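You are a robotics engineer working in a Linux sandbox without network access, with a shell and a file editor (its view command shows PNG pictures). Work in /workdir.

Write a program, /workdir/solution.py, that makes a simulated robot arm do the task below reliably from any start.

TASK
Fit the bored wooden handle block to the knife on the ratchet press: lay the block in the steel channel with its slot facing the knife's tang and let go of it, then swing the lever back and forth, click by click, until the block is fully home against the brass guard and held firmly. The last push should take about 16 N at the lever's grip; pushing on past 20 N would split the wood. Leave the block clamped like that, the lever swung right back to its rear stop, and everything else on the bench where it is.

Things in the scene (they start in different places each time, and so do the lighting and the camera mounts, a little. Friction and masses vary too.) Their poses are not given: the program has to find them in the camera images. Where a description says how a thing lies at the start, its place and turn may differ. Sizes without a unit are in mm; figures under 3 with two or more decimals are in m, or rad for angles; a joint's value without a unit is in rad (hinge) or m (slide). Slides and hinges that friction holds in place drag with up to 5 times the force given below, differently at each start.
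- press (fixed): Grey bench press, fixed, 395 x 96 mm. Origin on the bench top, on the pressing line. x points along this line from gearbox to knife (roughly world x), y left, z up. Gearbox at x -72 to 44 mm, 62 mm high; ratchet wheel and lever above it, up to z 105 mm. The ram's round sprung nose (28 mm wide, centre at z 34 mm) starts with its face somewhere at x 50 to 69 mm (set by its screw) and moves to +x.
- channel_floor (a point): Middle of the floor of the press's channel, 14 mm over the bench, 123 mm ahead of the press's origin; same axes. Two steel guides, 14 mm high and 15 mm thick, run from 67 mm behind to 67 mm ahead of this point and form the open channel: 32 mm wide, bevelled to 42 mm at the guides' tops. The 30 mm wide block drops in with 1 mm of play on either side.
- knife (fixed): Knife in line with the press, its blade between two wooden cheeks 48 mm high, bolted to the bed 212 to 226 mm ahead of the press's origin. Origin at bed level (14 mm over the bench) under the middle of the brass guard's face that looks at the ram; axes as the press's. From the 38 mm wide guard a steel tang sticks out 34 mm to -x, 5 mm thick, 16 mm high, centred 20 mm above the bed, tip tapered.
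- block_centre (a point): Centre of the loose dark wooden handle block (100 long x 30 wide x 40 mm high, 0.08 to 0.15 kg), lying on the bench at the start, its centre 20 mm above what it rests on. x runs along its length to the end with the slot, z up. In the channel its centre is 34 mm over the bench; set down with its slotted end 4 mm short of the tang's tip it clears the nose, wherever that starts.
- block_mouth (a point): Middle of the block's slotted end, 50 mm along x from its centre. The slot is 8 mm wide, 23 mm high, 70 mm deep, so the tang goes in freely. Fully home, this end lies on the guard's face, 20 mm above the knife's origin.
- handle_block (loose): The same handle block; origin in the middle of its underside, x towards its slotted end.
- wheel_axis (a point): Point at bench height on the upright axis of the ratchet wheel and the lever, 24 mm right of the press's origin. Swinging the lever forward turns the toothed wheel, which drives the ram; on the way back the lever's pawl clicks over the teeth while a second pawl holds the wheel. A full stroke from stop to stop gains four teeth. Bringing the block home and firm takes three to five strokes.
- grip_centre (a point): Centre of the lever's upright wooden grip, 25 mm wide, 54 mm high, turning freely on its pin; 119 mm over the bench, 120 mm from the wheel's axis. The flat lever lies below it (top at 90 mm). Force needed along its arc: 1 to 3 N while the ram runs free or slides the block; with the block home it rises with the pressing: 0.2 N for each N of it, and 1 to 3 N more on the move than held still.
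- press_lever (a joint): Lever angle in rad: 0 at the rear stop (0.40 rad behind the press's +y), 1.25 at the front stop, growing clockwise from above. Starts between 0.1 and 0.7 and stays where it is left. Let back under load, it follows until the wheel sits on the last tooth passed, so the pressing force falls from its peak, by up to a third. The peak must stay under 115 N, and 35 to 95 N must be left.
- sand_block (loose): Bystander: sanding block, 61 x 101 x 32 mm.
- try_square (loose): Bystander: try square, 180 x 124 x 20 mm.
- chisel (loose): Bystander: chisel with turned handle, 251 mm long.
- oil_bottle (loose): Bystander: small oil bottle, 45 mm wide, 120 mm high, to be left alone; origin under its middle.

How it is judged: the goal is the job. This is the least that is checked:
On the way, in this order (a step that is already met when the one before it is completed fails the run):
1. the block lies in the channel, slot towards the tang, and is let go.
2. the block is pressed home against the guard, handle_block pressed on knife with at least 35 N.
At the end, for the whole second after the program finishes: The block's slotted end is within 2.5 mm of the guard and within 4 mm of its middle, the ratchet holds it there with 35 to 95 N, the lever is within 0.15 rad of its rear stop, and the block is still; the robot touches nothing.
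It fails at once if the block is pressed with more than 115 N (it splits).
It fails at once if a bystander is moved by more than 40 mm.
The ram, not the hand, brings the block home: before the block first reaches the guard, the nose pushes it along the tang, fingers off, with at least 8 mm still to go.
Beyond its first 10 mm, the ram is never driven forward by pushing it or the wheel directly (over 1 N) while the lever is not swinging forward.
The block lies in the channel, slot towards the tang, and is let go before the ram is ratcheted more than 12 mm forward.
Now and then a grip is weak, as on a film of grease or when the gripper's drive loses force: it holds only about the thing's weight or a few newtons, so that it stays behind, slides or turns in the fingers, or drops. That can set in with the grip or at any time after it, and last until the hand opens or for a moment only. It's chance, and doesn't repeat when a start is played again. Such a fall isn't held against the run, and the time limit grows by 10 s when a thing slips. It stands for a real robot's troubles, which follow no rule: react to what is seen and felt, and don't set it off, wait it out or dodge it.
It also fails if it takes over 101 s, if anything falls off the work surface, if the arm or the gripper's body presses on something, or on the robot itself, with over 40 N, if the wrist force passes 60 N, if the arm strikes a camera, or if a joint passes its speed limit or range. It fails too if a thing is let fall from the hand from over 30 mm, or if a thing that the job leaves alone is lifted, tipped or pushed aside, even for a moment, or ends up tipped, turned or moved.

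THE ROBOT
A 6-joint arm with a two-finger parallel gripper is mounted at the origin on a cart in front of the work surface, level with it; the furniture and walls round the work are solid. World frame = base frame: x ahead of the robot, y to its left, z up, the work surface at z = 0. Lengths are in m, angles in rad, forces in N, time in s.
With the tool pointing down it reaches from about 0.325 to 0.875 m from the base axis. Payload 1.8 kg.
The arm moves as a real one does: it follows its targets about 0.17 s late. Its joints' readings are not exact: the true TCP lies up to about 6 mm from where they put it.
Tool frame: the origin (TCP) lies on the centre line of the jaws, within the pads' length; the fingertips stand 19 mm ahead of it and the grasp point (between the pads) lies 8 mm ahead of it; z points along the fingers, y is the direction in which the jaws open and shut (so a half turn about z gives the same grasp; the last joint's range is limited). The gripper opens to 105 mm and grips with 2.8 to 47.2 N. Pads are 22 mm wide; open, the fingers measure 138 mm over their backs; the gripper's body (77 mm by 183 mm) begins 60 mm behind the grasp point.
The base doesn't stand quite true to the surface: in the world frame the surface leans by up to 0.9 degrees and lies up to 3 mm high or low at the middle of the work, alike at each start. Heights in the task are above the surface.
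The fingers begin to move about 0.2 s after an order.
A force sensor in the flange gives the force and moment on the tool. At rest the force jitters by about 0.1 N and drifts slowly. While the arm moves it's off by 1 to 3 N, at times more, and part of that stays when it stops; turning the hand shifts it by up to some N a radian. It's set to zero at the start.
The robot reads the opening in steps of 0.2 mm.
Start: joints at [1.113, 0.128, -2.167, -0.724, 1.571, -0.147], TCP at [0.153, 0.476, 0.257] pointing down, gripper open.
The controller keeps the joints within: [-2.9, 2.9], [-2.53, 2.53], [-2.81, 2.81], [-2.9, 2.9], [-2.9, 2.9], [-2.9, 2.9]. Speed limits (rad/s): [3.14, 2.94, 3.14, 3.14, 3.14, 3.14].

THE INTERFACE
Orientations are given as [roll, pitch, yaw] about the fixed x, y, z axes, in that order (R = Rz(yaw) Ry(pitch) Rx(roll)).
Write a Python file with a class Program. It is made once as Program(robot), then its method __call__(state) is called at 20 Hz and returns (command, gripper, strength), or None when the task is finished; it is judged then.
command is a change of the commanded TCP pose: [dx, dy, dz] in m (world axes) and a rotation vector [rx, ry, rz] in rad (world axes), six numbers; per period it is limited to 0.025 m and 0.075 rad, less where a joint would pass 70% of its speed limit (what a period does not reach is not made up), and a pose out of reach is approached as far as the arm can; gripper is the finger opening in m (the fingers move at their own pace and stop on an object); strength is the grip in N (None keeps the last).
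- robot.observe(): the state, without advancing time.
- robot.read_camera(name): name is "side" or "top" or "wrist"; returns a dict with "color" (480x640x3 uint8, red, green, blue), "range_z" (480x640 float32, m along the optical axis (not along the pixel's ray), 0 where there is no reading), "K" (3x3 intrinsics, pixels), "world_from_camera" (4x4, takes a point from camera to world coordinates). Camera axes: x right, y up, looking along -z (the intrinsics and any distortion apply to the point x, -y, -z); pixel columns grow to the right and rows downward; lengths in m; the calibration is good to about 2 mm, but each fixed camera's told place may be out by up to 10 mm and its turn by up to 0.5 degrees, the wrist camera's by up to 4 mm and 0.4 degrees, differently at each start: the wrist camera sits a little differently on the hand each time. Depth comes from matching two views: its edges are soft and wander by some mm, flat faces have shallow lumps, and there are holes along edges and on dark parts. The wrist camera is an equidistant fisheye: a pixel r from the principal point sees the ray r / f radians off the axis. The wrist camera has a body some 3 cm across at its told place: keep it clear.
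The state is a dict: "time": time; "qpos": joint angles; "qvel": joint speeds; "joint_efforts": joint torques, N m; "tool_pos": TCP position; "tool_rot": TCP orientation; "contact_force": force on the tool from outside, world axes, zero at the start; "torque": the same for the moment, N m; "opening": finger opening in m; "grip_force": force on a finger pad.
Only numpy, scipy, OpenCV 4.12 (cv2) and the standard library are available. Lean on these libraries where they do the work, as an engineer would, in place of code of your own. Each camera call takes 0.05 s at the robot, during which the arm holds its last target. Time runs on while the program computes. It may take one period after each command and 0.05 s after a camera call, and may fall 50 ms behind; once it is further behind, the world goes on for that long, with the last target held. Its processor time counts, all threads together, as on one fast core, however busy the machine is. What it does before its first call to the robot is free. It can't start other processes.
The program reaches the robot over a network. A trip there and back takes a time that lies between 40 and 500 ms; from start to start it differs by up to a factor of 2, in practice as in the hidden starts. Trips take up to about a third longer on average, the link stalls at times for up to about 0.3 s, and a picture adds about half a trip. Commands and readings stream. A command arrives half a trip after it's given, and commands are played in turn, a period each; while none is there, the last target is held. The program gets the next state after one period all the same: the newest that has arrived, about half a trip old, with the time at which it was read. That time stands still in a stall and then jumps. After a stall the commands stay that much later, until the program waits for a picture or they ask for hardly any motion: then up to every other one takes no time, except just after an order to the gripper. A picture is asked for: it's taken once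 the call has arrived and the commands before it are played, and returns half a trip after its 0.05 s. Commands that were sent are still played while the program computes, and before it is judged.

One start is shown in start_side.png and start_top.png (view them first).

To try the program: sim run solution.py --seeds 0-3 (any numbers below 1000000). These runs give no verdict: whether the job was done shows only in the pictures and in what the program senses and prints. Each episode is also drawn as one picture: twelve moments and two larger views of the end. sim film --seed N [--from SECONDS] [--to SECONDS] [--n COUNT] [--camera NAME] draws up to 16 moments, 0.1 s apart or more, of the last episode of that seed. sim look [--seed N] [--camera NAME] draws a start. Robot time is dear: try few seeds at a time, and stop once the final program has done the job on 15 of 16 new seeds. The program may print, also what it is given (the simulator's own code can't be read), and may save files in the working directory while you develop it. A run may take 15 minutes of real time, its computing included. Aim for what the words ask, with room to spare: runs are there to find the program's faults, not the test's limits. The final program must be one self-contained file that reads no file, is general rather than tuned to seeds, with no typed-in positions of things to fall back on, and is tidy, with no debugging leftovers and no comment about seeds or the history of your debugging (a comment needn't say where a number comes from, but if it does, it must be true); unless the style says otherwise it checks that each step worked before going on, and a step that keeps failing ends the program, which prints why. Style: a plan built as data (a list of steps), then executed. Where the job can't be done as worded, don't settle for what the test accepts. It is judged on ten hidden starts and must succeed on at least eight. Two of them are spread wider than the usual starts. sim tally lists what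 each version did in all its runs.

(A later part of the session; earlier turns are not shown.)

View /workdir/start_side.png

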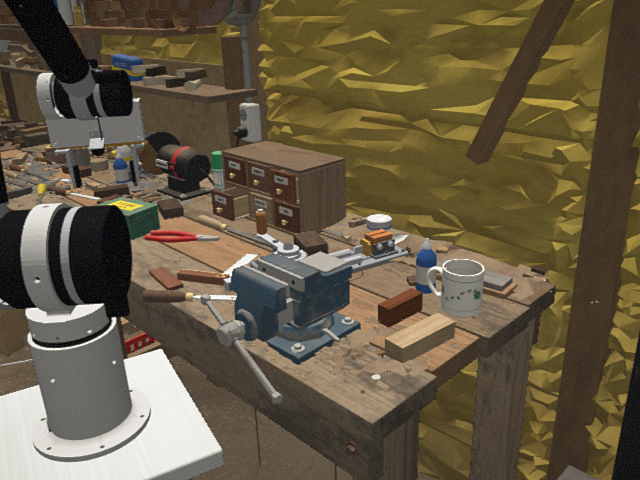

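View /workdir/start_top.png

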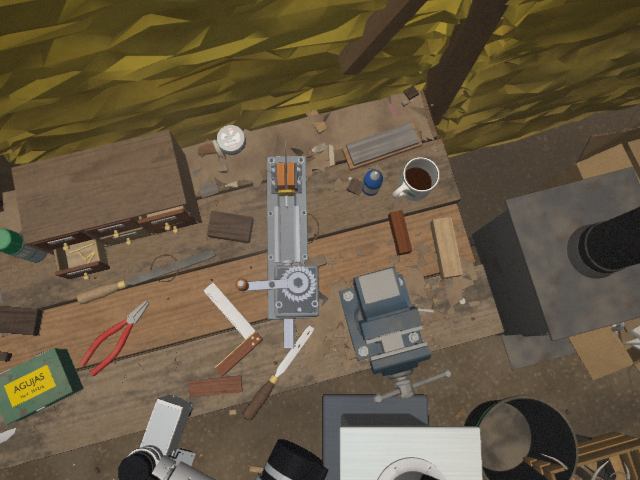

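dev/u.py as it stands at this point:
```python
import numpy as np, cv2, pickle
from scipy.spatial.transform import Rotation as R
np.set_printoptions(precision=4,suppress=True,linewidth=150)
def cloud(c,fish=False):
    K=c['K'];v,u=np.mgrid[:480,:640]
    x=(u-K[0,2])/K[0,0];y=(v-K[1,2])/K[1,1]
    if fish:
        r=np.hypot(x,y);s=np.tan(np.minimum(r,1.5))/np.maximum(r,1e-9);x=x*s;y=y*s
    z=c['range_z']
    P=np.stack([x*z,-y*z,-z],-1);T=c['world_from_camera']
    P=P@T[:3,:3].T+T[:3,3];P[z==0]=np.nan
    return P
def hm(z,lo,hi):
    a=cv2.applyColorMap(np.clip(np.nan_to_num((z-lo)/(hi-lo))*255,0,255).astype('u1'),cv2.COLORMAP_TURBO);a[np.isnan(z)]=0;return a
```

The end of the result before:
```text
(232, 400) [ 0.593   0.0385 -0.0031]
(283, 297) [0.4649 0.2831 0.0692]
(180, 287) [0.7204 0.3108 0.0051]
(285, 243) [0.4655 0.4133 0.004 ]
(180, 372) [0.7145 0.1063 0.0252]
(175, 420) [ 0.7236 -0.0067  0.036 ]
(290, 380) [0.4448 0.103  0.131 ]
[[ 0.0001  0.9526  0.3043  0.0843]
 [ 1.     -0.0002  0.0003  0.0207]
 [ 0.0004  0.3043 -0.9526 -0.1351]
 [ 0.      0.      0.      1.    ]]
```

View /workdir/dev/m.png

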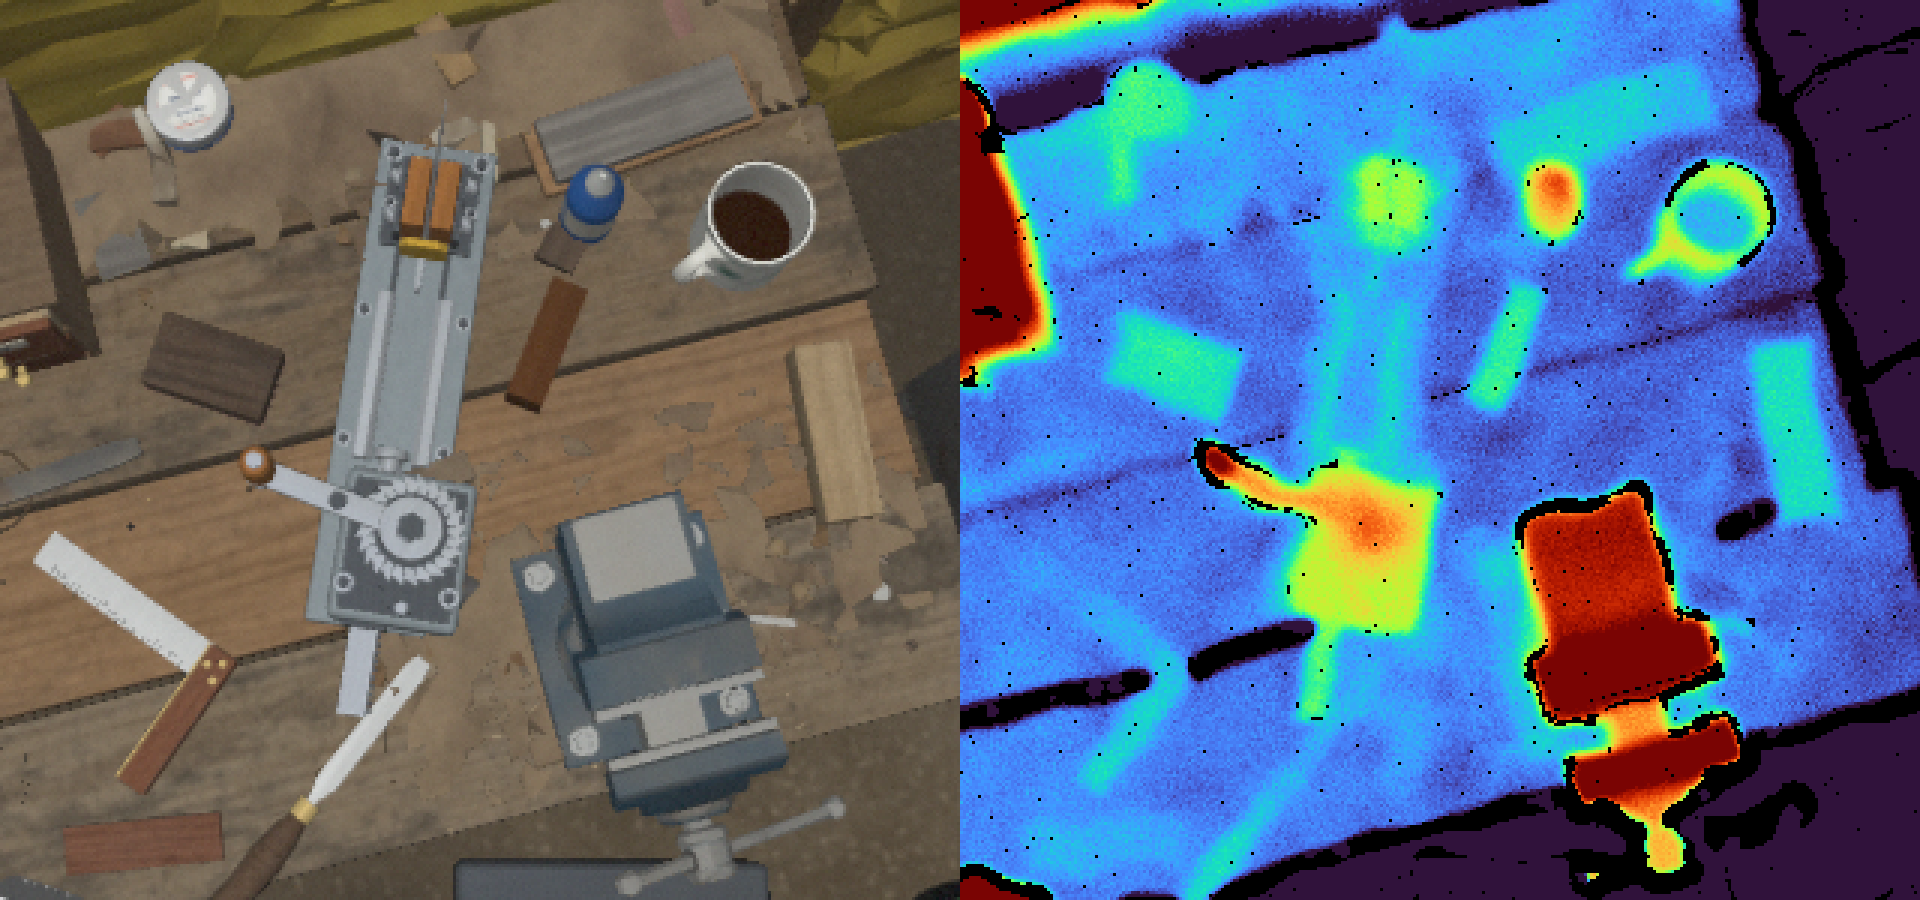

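```bash
cd /workdir/dev; python3 -c "
from u import *
d=pickle.load(open('../data/start0.pkl','rb'))
P=cloud(d['top'])
for n,(x,y) in dict(wheel=(411,527),cheek=(432,195),chan=(402,375),block=(547,340),grip=(256,462),b1=(568,290),b2=(526,395),vise=(630,700),bottle=(600,182),mug=(760,165)).items(): print(n,P[100+y//3,180+x//3])
"
```

```text
wheel [0.4798 0.2379 0.1027]
cheek [0.7429 0.2213 0.0567]
chan [0.6083 0.2452 0.0096]
block [0.6311 0.1324 0.0404]
grip [0.5204 0.3486 0.1502]
b1 [0.6755 0.114  0.0245]
b2 [0.589  0.1491 0.0365]
vise [nan nan nan]
bottle [0.7382 0.0957 0.1122]
mug [ 0.7669 -0.0353  0.0547]
```

```bash
cd /workdir; cat > dev/explore.py <<'E'
import numpy as np, pickle
from scipy.spatial.transform import Rotation as R
def down(y): return R.from_euler('xyz',[np.pi,0,y])
class Program:
    def __init__(s, robot):
        s.r=robot; s.g=s.run(); s.log=[]; s.pics={}; s.op=0.105; s.p=None
    def __call__(s, st):
        s.st=st
        if s.p is None: s.p=st['tool_pos'].copy(); s.R=R.from_euler('xyz',st['tool_rot'])
        s.log.append((st,s.p.copy(),s.R.as_euler('xyz')))
        c=next(s.g,None)
        if c is None:
            pickle.dump((s.log,s.pics),open('/workdir/data/ex.pkl','wb')); return None
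        return c,s.op,20
    def move(s,p,y,v=.3):
        d=np.array(p)-s.p; r=(down(y)*s.R.inv()).as_rotvec()
        n=int(max(np.linalg.norm(d)/v,np.linalg.norm(r)/1.0,.3)*1.5*20)+1
        t=np.linspace(0,1,n+1); w=np.diff(t*t*(3-2*t))
        for k in w:
            s.p=s.p+d*k; s.R=R.from_rotvec(r*k)*s.R
            yield np.r_[d*k,r*k]
        for k in range(16): yield np.zeros(6)
    def pic(s,n):
        s.pics[n]=(s.r.read_camera('wrist'),s.r.observe()); print(n,s.st['time'],s.st['tool_pos']-s.p,s.st['qpos'],s.st['contact_force'])
    def run(s):
        yield from s.move([.52,.26,.22],-.13); s.pic('press_hi')
        yield from s.move([.61,.245,.12],-.13); s.pic('press_lo')
        yield from s.move([.61,.245,.2],-.13); s.pic('press_mid')
        yield from s.move([.631,.132,.14],-.38); s.pic('block_hi')
        yield from s.move([.631,.132,.08],-.38); s.pic('block_lo')
        yield from s.move([.631,.132,.2],-.38)
        yield from s.move([.50,.19,.2],-.38); s.pic('block_back')
        yield from s.move([.5204,.3486,.2],1.1); s.pic('grip')
        s.op=0.025
        for k in range(30): yield np.zeros(6)
        s.pic('closed')
E
sim run dev/explore.py --seeds 0; cd dev; python3 -c "
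from u import *
log,pics=pickle.load(open('../data/ex.pkl','rb'))
for n,(c,s) in pics.items():
    P=cloud(c,True)
    cv2.imwrite(f'w_{n}.png',cv2.resize(np.hstack([c['color'][...,::-1],hm(P[...,2],-.02,.14)]),None,fx=1.5,fy=1.5))
cv2.imwrite('m.png',np.vstack([cv2.imread(f'w_{n}.png') for n in ('press_hi','press_lo')]))
cv2.imwrite('m2.png',np.vstack([cv2.imread(f'w_{n}.png') for n in ('block_hi','block_back')]))
cv2.imwrite('m3.png',np.vstack([cv2.imread(f'w_{n}.png') for n in ('block_lo','closed')]))
"
```

View /workdir/dev/m.png

View /workdir/dev/m2.png

View /workdir/dev/m3.png

```text
seed 0: ran (19.18 s)
  peaks (forces smoothed over 0.04 s; joint_speed as a share of its limit): {'wrist_N': 1.34, 'joint_speed': 0.26}
  printed:
    press_hi 2.9 [8.28827016e-05 6.89716188e-04 9.99010172e-04] [ 0.33919403  0.37538177 -1.97368495 -0.78027048  1.56922791  0.46868278] [ 6.41090704 -7.68021803 -0.15413585]
    press_lo 4.6333 [0.00021177 0.00018445 0.00081103] [ 0.27113935  0.71224242 -1.78742286 -0.93020103  1.56924625  0.40169001] [ 6.19452362 -7.38359304 -0.20286648]
    press_mid 6.1417 [ 0.00045277  0.00026353 -0.00013467] [ 0.2711616   0.56196254 -1.73486121 -0.72677949  1.56923154  0.40146018] [ 6.37238286 -7.33272268 -0.11149187]
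    block_hi 7.8167 [0.00022728 0.00114668 0.00127734] [ 0.09457743  0.64986868 -1.82512366 -0.90644276  1.56998865  0.47357043] [ 6.32494659 -8.87979277  0.01024898]
    block_lo 9.3667 [1.28552287e-04 5.20693347e-05 5.44362099e-04] [ 0.09289694  0.78178899 -1.84073307 -1.05285589  1.56997     0.4736743 ] [ 6.04549388 -9.77475294 -0.04402184]
    block_back 12.5833 [0.00043347 0.00029827 0.00100483] [ 0.22701292  0.32834916 -2.14333121 -0.90242155  1.5691947   0.60741247] [ 6.31321351 -9.27921834  0.11265106]
    grip 15.8583 [0.00026045 0.00038535 0.00097911] [ 0.4733604   0.50031028 -1.84537183 -0.77709841  1.5715715  -0.62651012] [ 1.05171865 -0.49042877 -0.13926791]
    closed 17.6 [0.00025844 0.00040192 0.00088079] [ 0.47333021  0.50049648 -1.84514728 -0.77670746  1.57174626 -0.62650163] [ 1.04030025 -0.63364959 -0.21426187]
seed 0 drawn, picture: /workdir/pics/film_2_0.png
1 run
```

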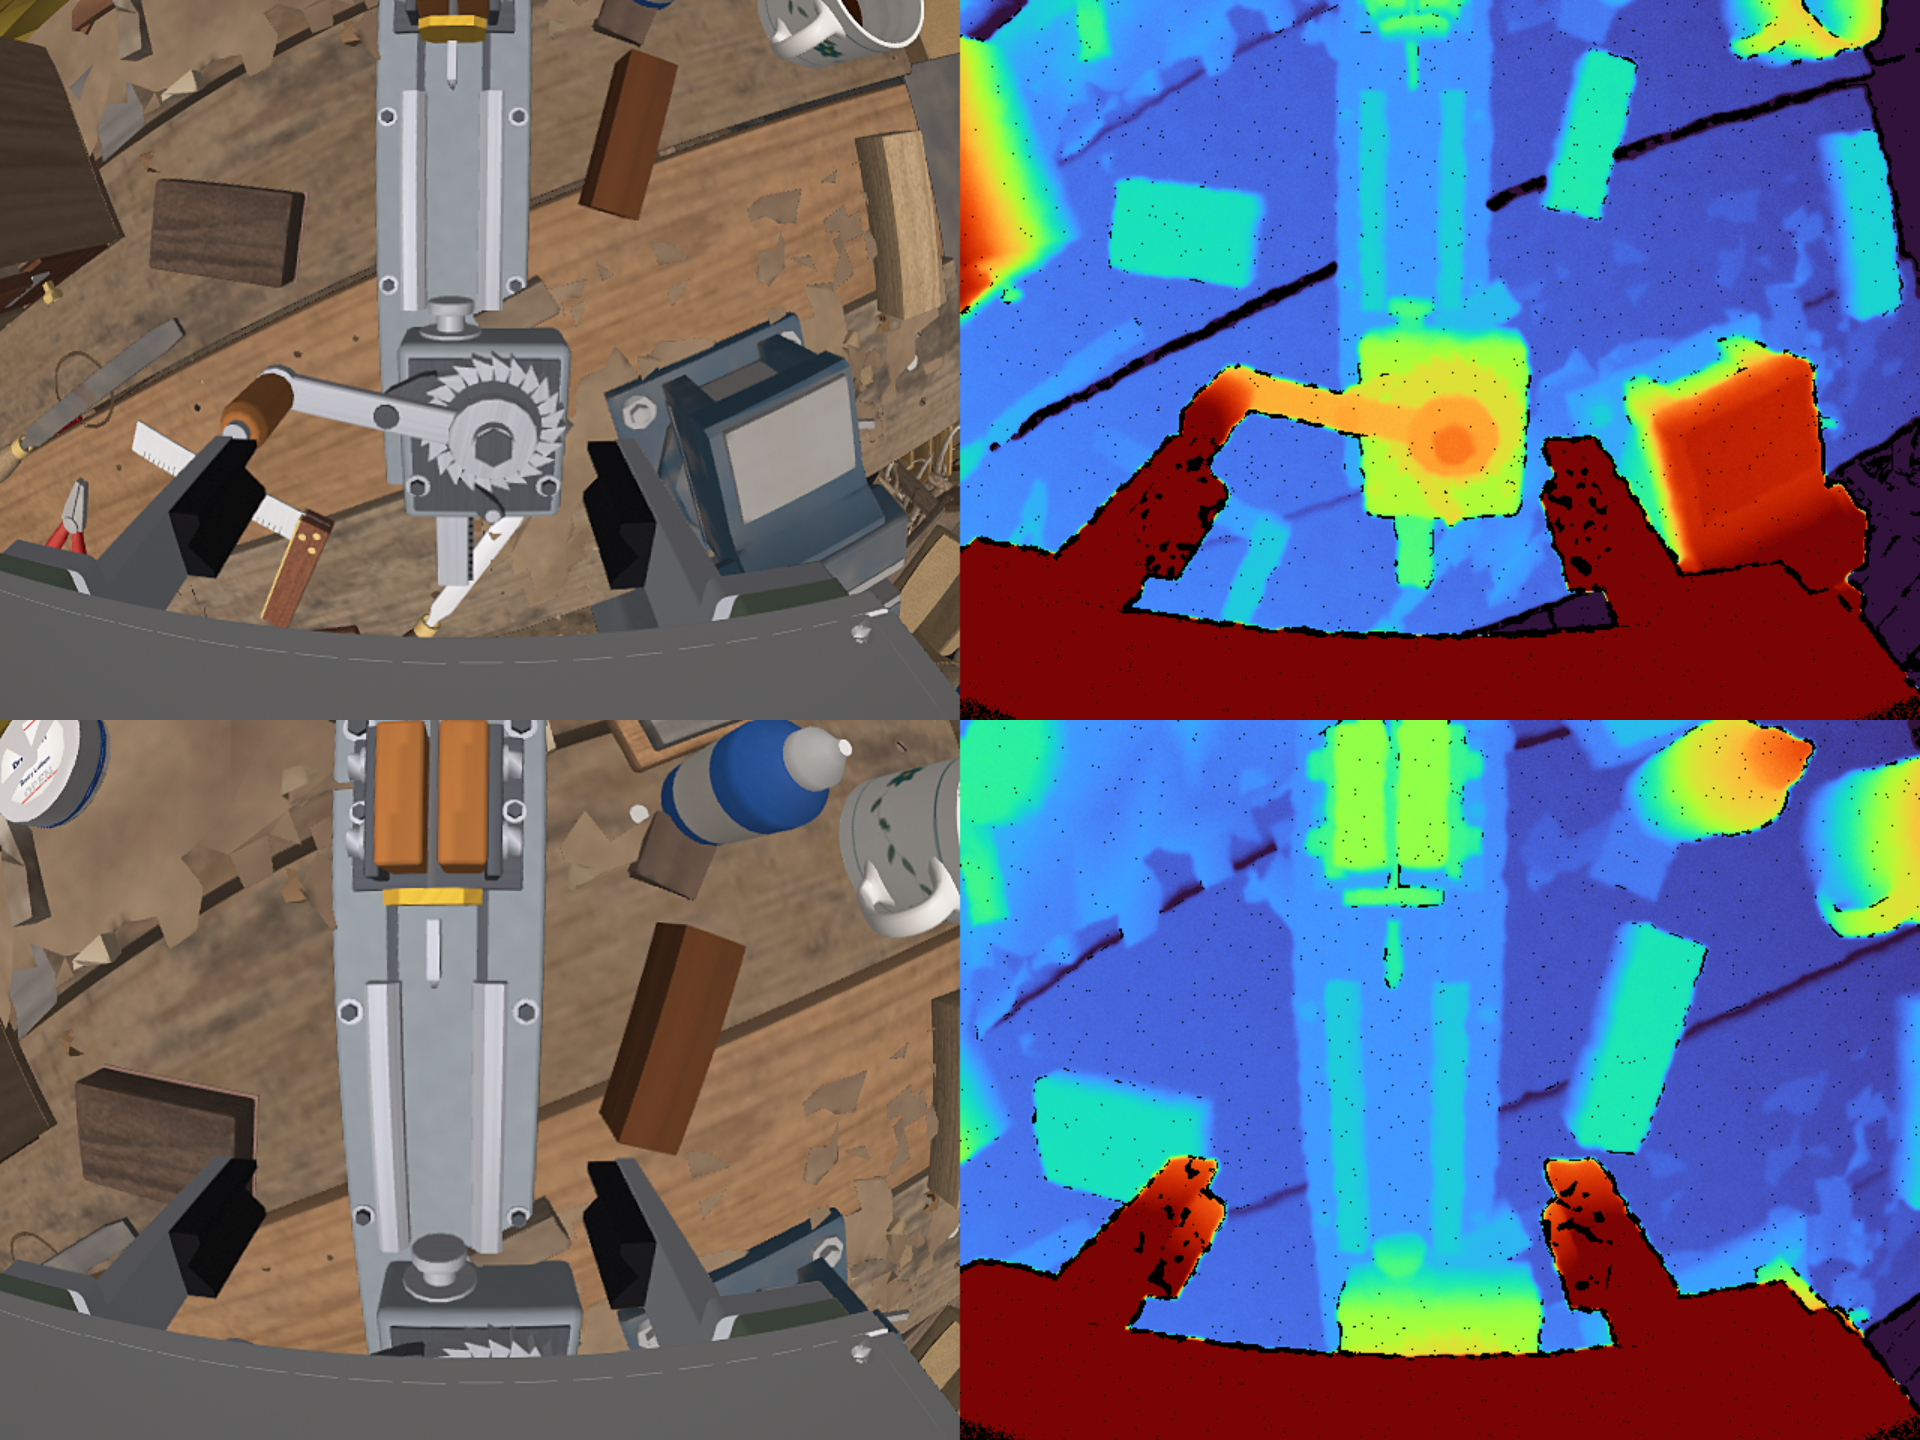

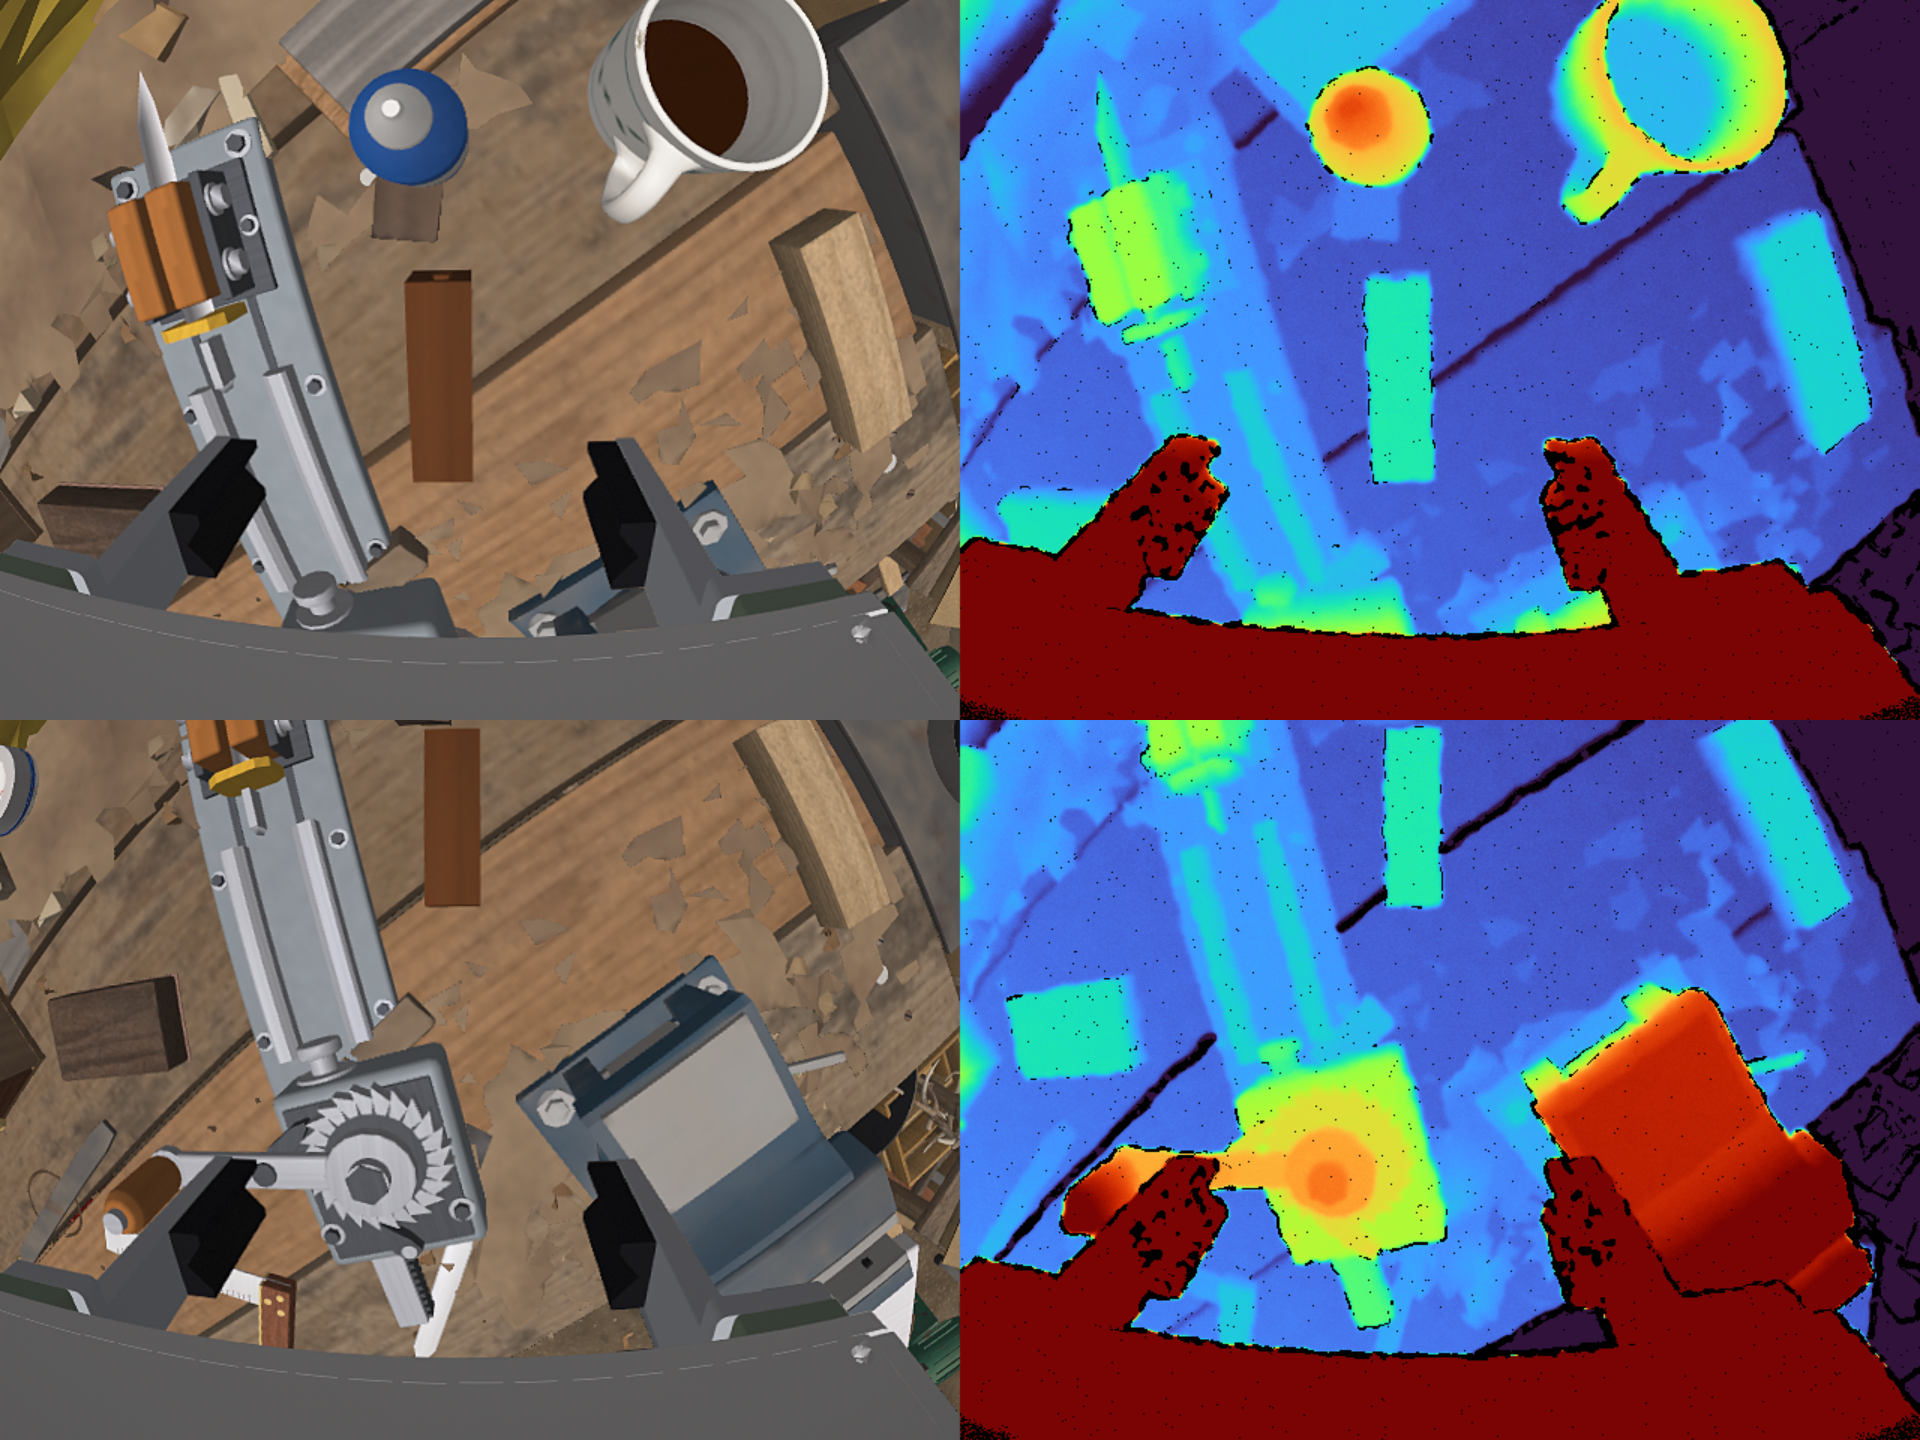

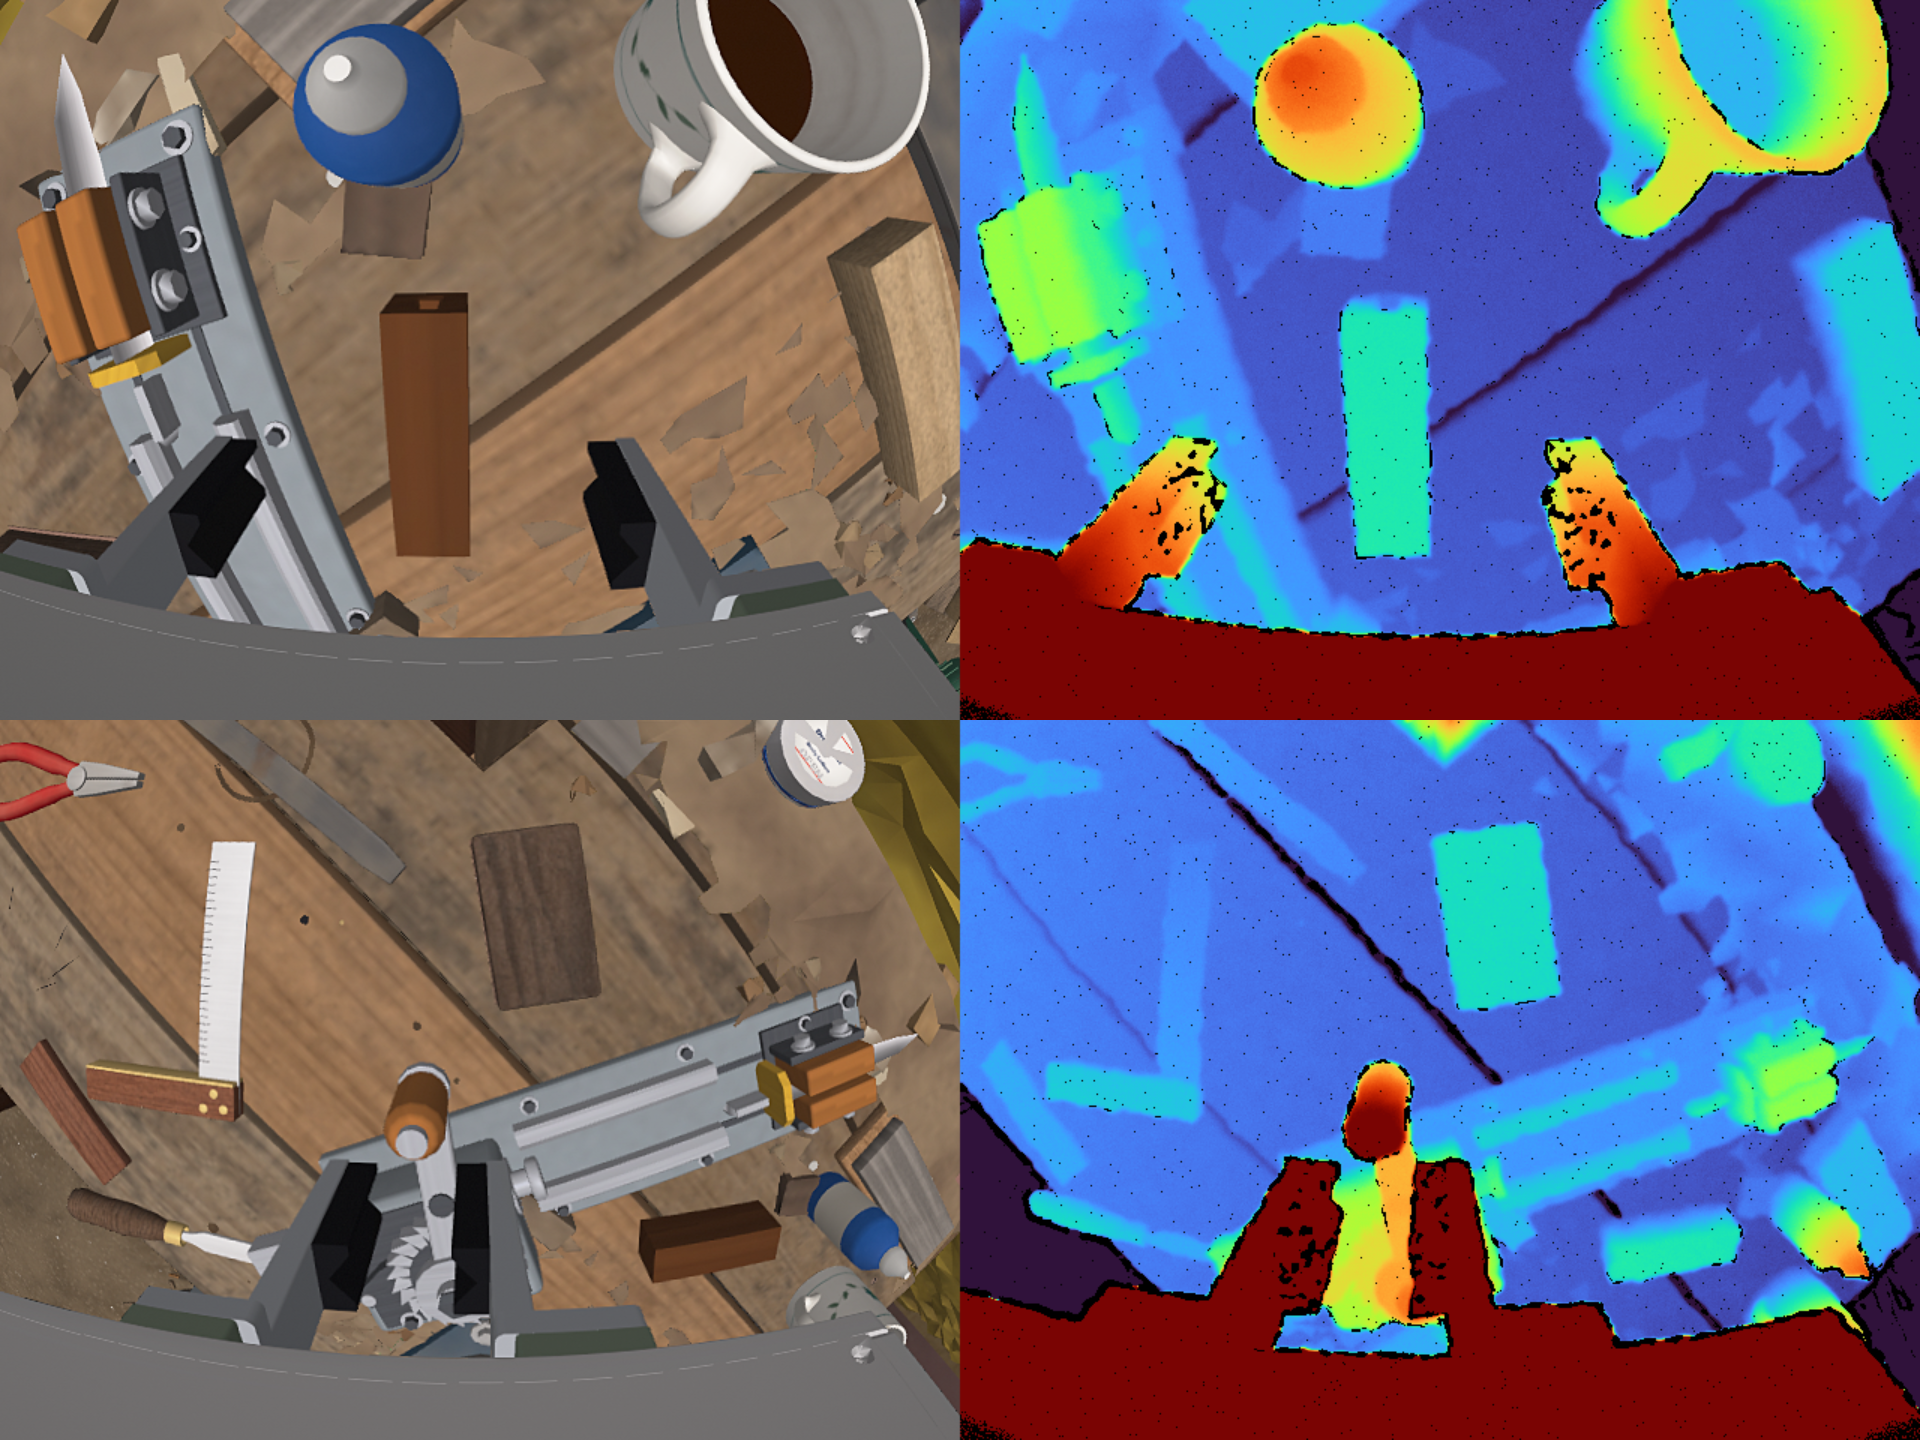

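```bash
cd /workdir/dev; cat > a.py <<'E'
from u import *
log,pics=pickle.load(open('../data/ex.pkl','rb'))
c=pics['closed'][0]
a=c['color'][270:430,180:400,::-1]; a=(255*(a/255.)**.45).astype('u1')
b=pics['block_lo'][0]['color'][270:430,80:300,::-1]; b=(255*(b/255.)**.45).astype('u1')
cv2.imwrite('m.png',cv2.resize(np.hstack([a,b]),None,fx=4,fy=4,interpolation=cv2.INTER_CUBIC))
from scipy.interpolate import griddata
out=[]
for n in ('press_hi','press_lo','press_mid'):
    c=pics[n][0];P=cloud(c,True);ok=np.isfinite(P[...,2])&(P[...,2]<pics[n][1]['tool_pos'][2]-.03)
    p=P[ok];col=c['color'][ok]
    y=-.13;q=(p[:,:2]-[.483,.262])@np.array([[np.cos(y),-np.sin(y)],[np.sin(y),np.cos(y)]])
    s=.0005*1
    o=np.argsort(p[:,2]);H=np.full((480,900),np.nan);C=np.zeros((480,900,3),'u1')
    for dx in(0,1):
      for dy in (0,1):
        i=((.12-q[o,1])/s).astype(int)+dx;j=((q[o,0]+.1)/s).astype(int)+dy;k=(i>=0)&(i<480)&(j>=0)&(j<900)
        H[i[k],j[k]]=p[o,2][k];C[i[k],j[k]]=col[o][k][:,::-1]
    im=np.hstack([C,hm(H,-.01,.11)])
    out.append(im)
cv2.imwrite('m2.png',np.vstack(out))
t=np.array([l[0]['time'] for l in log]);p=np.array([l[0]['tool_pos'] for l in log]);cp=np.array([l[1] for l in log]);F=np.array([l[0]['contact_force'] for l in log])
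for i in range(0,95,2): print(i,round(t[i],3),p[i],cp[i],F[i])
E
python3 a.py
```

View /workdir/dev/m.png

View /workdir/dev/m2.png

```text
0 0.0 [0.1527 0.4756 0.2566] [0.1527 0.4756 0.2566] [0. 0. 0.]
2 0.05 [0.1527 0.4756 0.2566] [0.155  0.4742 0.2564] [-0.0734 -0.0002  0.0099]
4 0.15 [0.1527 0.4756 0.2566] [0.1616 0.4703 0.2557] [-0.029   0.1496 -0.1117]
6 0.242 [0.1527 0.4756 0.2566] [0.1721 0.4642 0.2547] [-0.2324  0.1005  0.0321]
8 0.358 [0.157  0.4742 0.2569] [0.1861 0.456  0.2533] [-0.83    0.6739  0.2394]
10 0.442 [0.1645 0.4716 0.2581] [0.203  0.446  0.2516] [-0.2132  0.1363  0.7033]
12 0.55 [0.1754 0.4648 0.257 ] [0.2225 0.4346 0.2496] [-0.1527  0.3706 -0.8793]
14 0.642 [0.1878 0.4569 0.2552] [0.2441 0.4219 0.2475] [0.0967 1.0173 0.3544]
16 0.717 [0.2    0.4498 0.254 ] [0.2674 0.4082 0.2452] [ 0.1746 -0.3869 -0.1283]
18 0.833 [0.2221 0.437  0.252 ] [0.2919 0.3939 0.2427] [ 0.3031 -0.8268  0.2867]
20 0.958 [0.249  0.4215 0.2513] [0.3171 0.3791 0.2402] [ 1.2595 -1.2397 -0.2195]
22 1.05 [0.2705 0.4092 0.2517] [0.3427 0.364  0.2377] [ 2.6839 -0.9755  0.4969]
24 1.158 [0.2962 0.3929 0.2487] [0.3682 0.3491 0.2351] [ 3.8052 -1.4738  0.2786]
26 1.25 [0.3171 0.3775 0.2434] [0.3932 0.3344 0.2326] [ 3.3053 -2.2353 -0.4812]
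28 1.35 [0.3418 0.3622 0.2398] [0.4171 0.3204 0.2303] [ 4.0019 -2.0529 -1.4071]
30 1.433 [0.3629 0.35   0.2379] [0.4396 0.3072 0.228 ] [ 5.1609 -4.1434 -0.2558]
32 1.55 [0.3917 0.3331 0.2351] [0.4602 0.2951 0.226 ] [ 5.2147 -3.3074  0.1119]
34 1.658 [0.4173 0.3181 0.2326] [0.4785 0.2844 0.2241] [ 6.0232 -4.5866  0.5352]
36 1.75 [0.4378 0.3063 0.2308] [0.494  0.2753 0.2226] [ 6.054  -4.423  -0.6529]
38 1.85 [0.4586 0.2946 0.2293] [0.5063 0.2681 0.2214] [ 6.8238 -5.7408 -0.526 ]
40 1.942 [0.4759 0.285  0.2284] [0.5149 0.263  0.2205] [ 7.2373 -6.2613 -0.3466]
42 2.05 [0.493  0.2754 0.2272] [0.5194 0.2603 0.2201] [ 7.2169 -6.9479  0.0264]
44 2.133 [0.5032 0.2693 0.2257] [0.52 0.26 0.22] [ 6.1321 -6.9792  0.3408]
46 2.25 [0.5137 0.2637 0.2232] [0.52 0.26 0.22] [ 6.4214 -7.3404  0.3128]
48 2.35 [0.518  0.2614 0.2215] [0.52 0.26 0.22] [ 6.4548 -7.6495 -0.2108]
50 2.442 [0.5193 0.2607 0.2212] [0.52 0.26 0.22] [ 5.9661 -7.2268 -0.3215]
52 2.558 [0.5199 0.2608 0.2215] [0.52 0.26 0.22] [ 6.1431 -7.4555  0.132 ]
54 2.658 [0.52   0.2608 0.2215] [0.52 0.26 0.22] [ 6.2126 -7.3774 -0.0006]
56 2.733 [0.52   0.2608 0.2213] [0.52 0.26 0.22] [ 6.0374 -7.3727 -0.3567]
58 2.858 [0.5201 0.2607 0.2211] [0.52 0.26 0.22] [ 6.0451 -7.5781  0.0222]
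60 3.175 [0.5201 0.2607 0.2209] [0.5213 0.2598 0.2185] [ 6.1039 -7.5274 -0.3299]
62 3.275 [0.5201 0.2607 0.2209] [0.5306 0.2582 0.2082] [ 6.1688 -7.3107 -0.4321]
64 3.375 [0.5208 0.2601 0.2204] [0.5462 0.2556 0.1908] [ 5.5834 -7.8285  0.1917]
66 3.483 [0.5253 0.2589 0.2152] [0.565  0.2525 0.17  ] [ 5.2381 -6.91    0.5548]
68 3.567 [0.5347 0.2577 0.2062] [0.5838 0.2494 0.1492] [ 5.8111 -8.3878  0.7378]
70 3.675 [0.5504 0.2551 0.1877] [0.5994 0.2468 0.1318] [ 5.1182 -7.5912  0.2444]
72 3.783 [0.5692 0.2517 0.1654] [0.6087 0.2452 0.1215] [ 6.2433 -8.1115  0.7601]
74 3.867 [0.5832 0.249  0.1478] [0.61  0.245 0.12 ] [ 6.9462 -7.3559 -0.7194]
76 3.983 [0.5982 0.2457 0.1272] [0.61  0.245 0.12 ] [ 6.2527 -7.4834 -0.092 ]
78 4.083 [0.6047 0.2443 0.1181] [0.61  0.245 0.12 ] [ 6.5134 -8.1533 -0.9926]
80 4.175 [0.6078 0.2445 0.1185] [0.61  0.245 0.12 ] [ 6.0124 -7.8379 -0.1142]
82 4.275 [0.6095 0.245  0.1201] [0.61  0.245 0.12 ] [ 6.5456 -7.6596  0.1415]
84 4.383 [0.6099 0.2451 0.1205] [0.61  0.245 0.12 ] [ 6.1061 -7.7901 -0.4545]
86 4.475 [0.6101 0.2451 0.1207] [0.61  0.245 0.12 ] [ 6.2543 -7.1879 -0.5524]
88 4.583 [0.6102 0.2452 0.1208] [0.61  0.245 0.12 ] [ 6.3251 -7.5193 -0.332 ]
90 4.9 [0.6103 0.2452 0.1209] [0.61   0.245  0.1222] [ 6.1816 -7.4465 -0.4246]
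92 4.992 [0.6103 0.2452 0.1209] [0.61   0.245  0.1373] [ 6.2488 -7.9035 -0.163 ]
94 5.092 [0.6105 0.2453 0.1212] [0.61  0.245 0.16 ] [ 5.9835 -7.5253 -1.1441]
```

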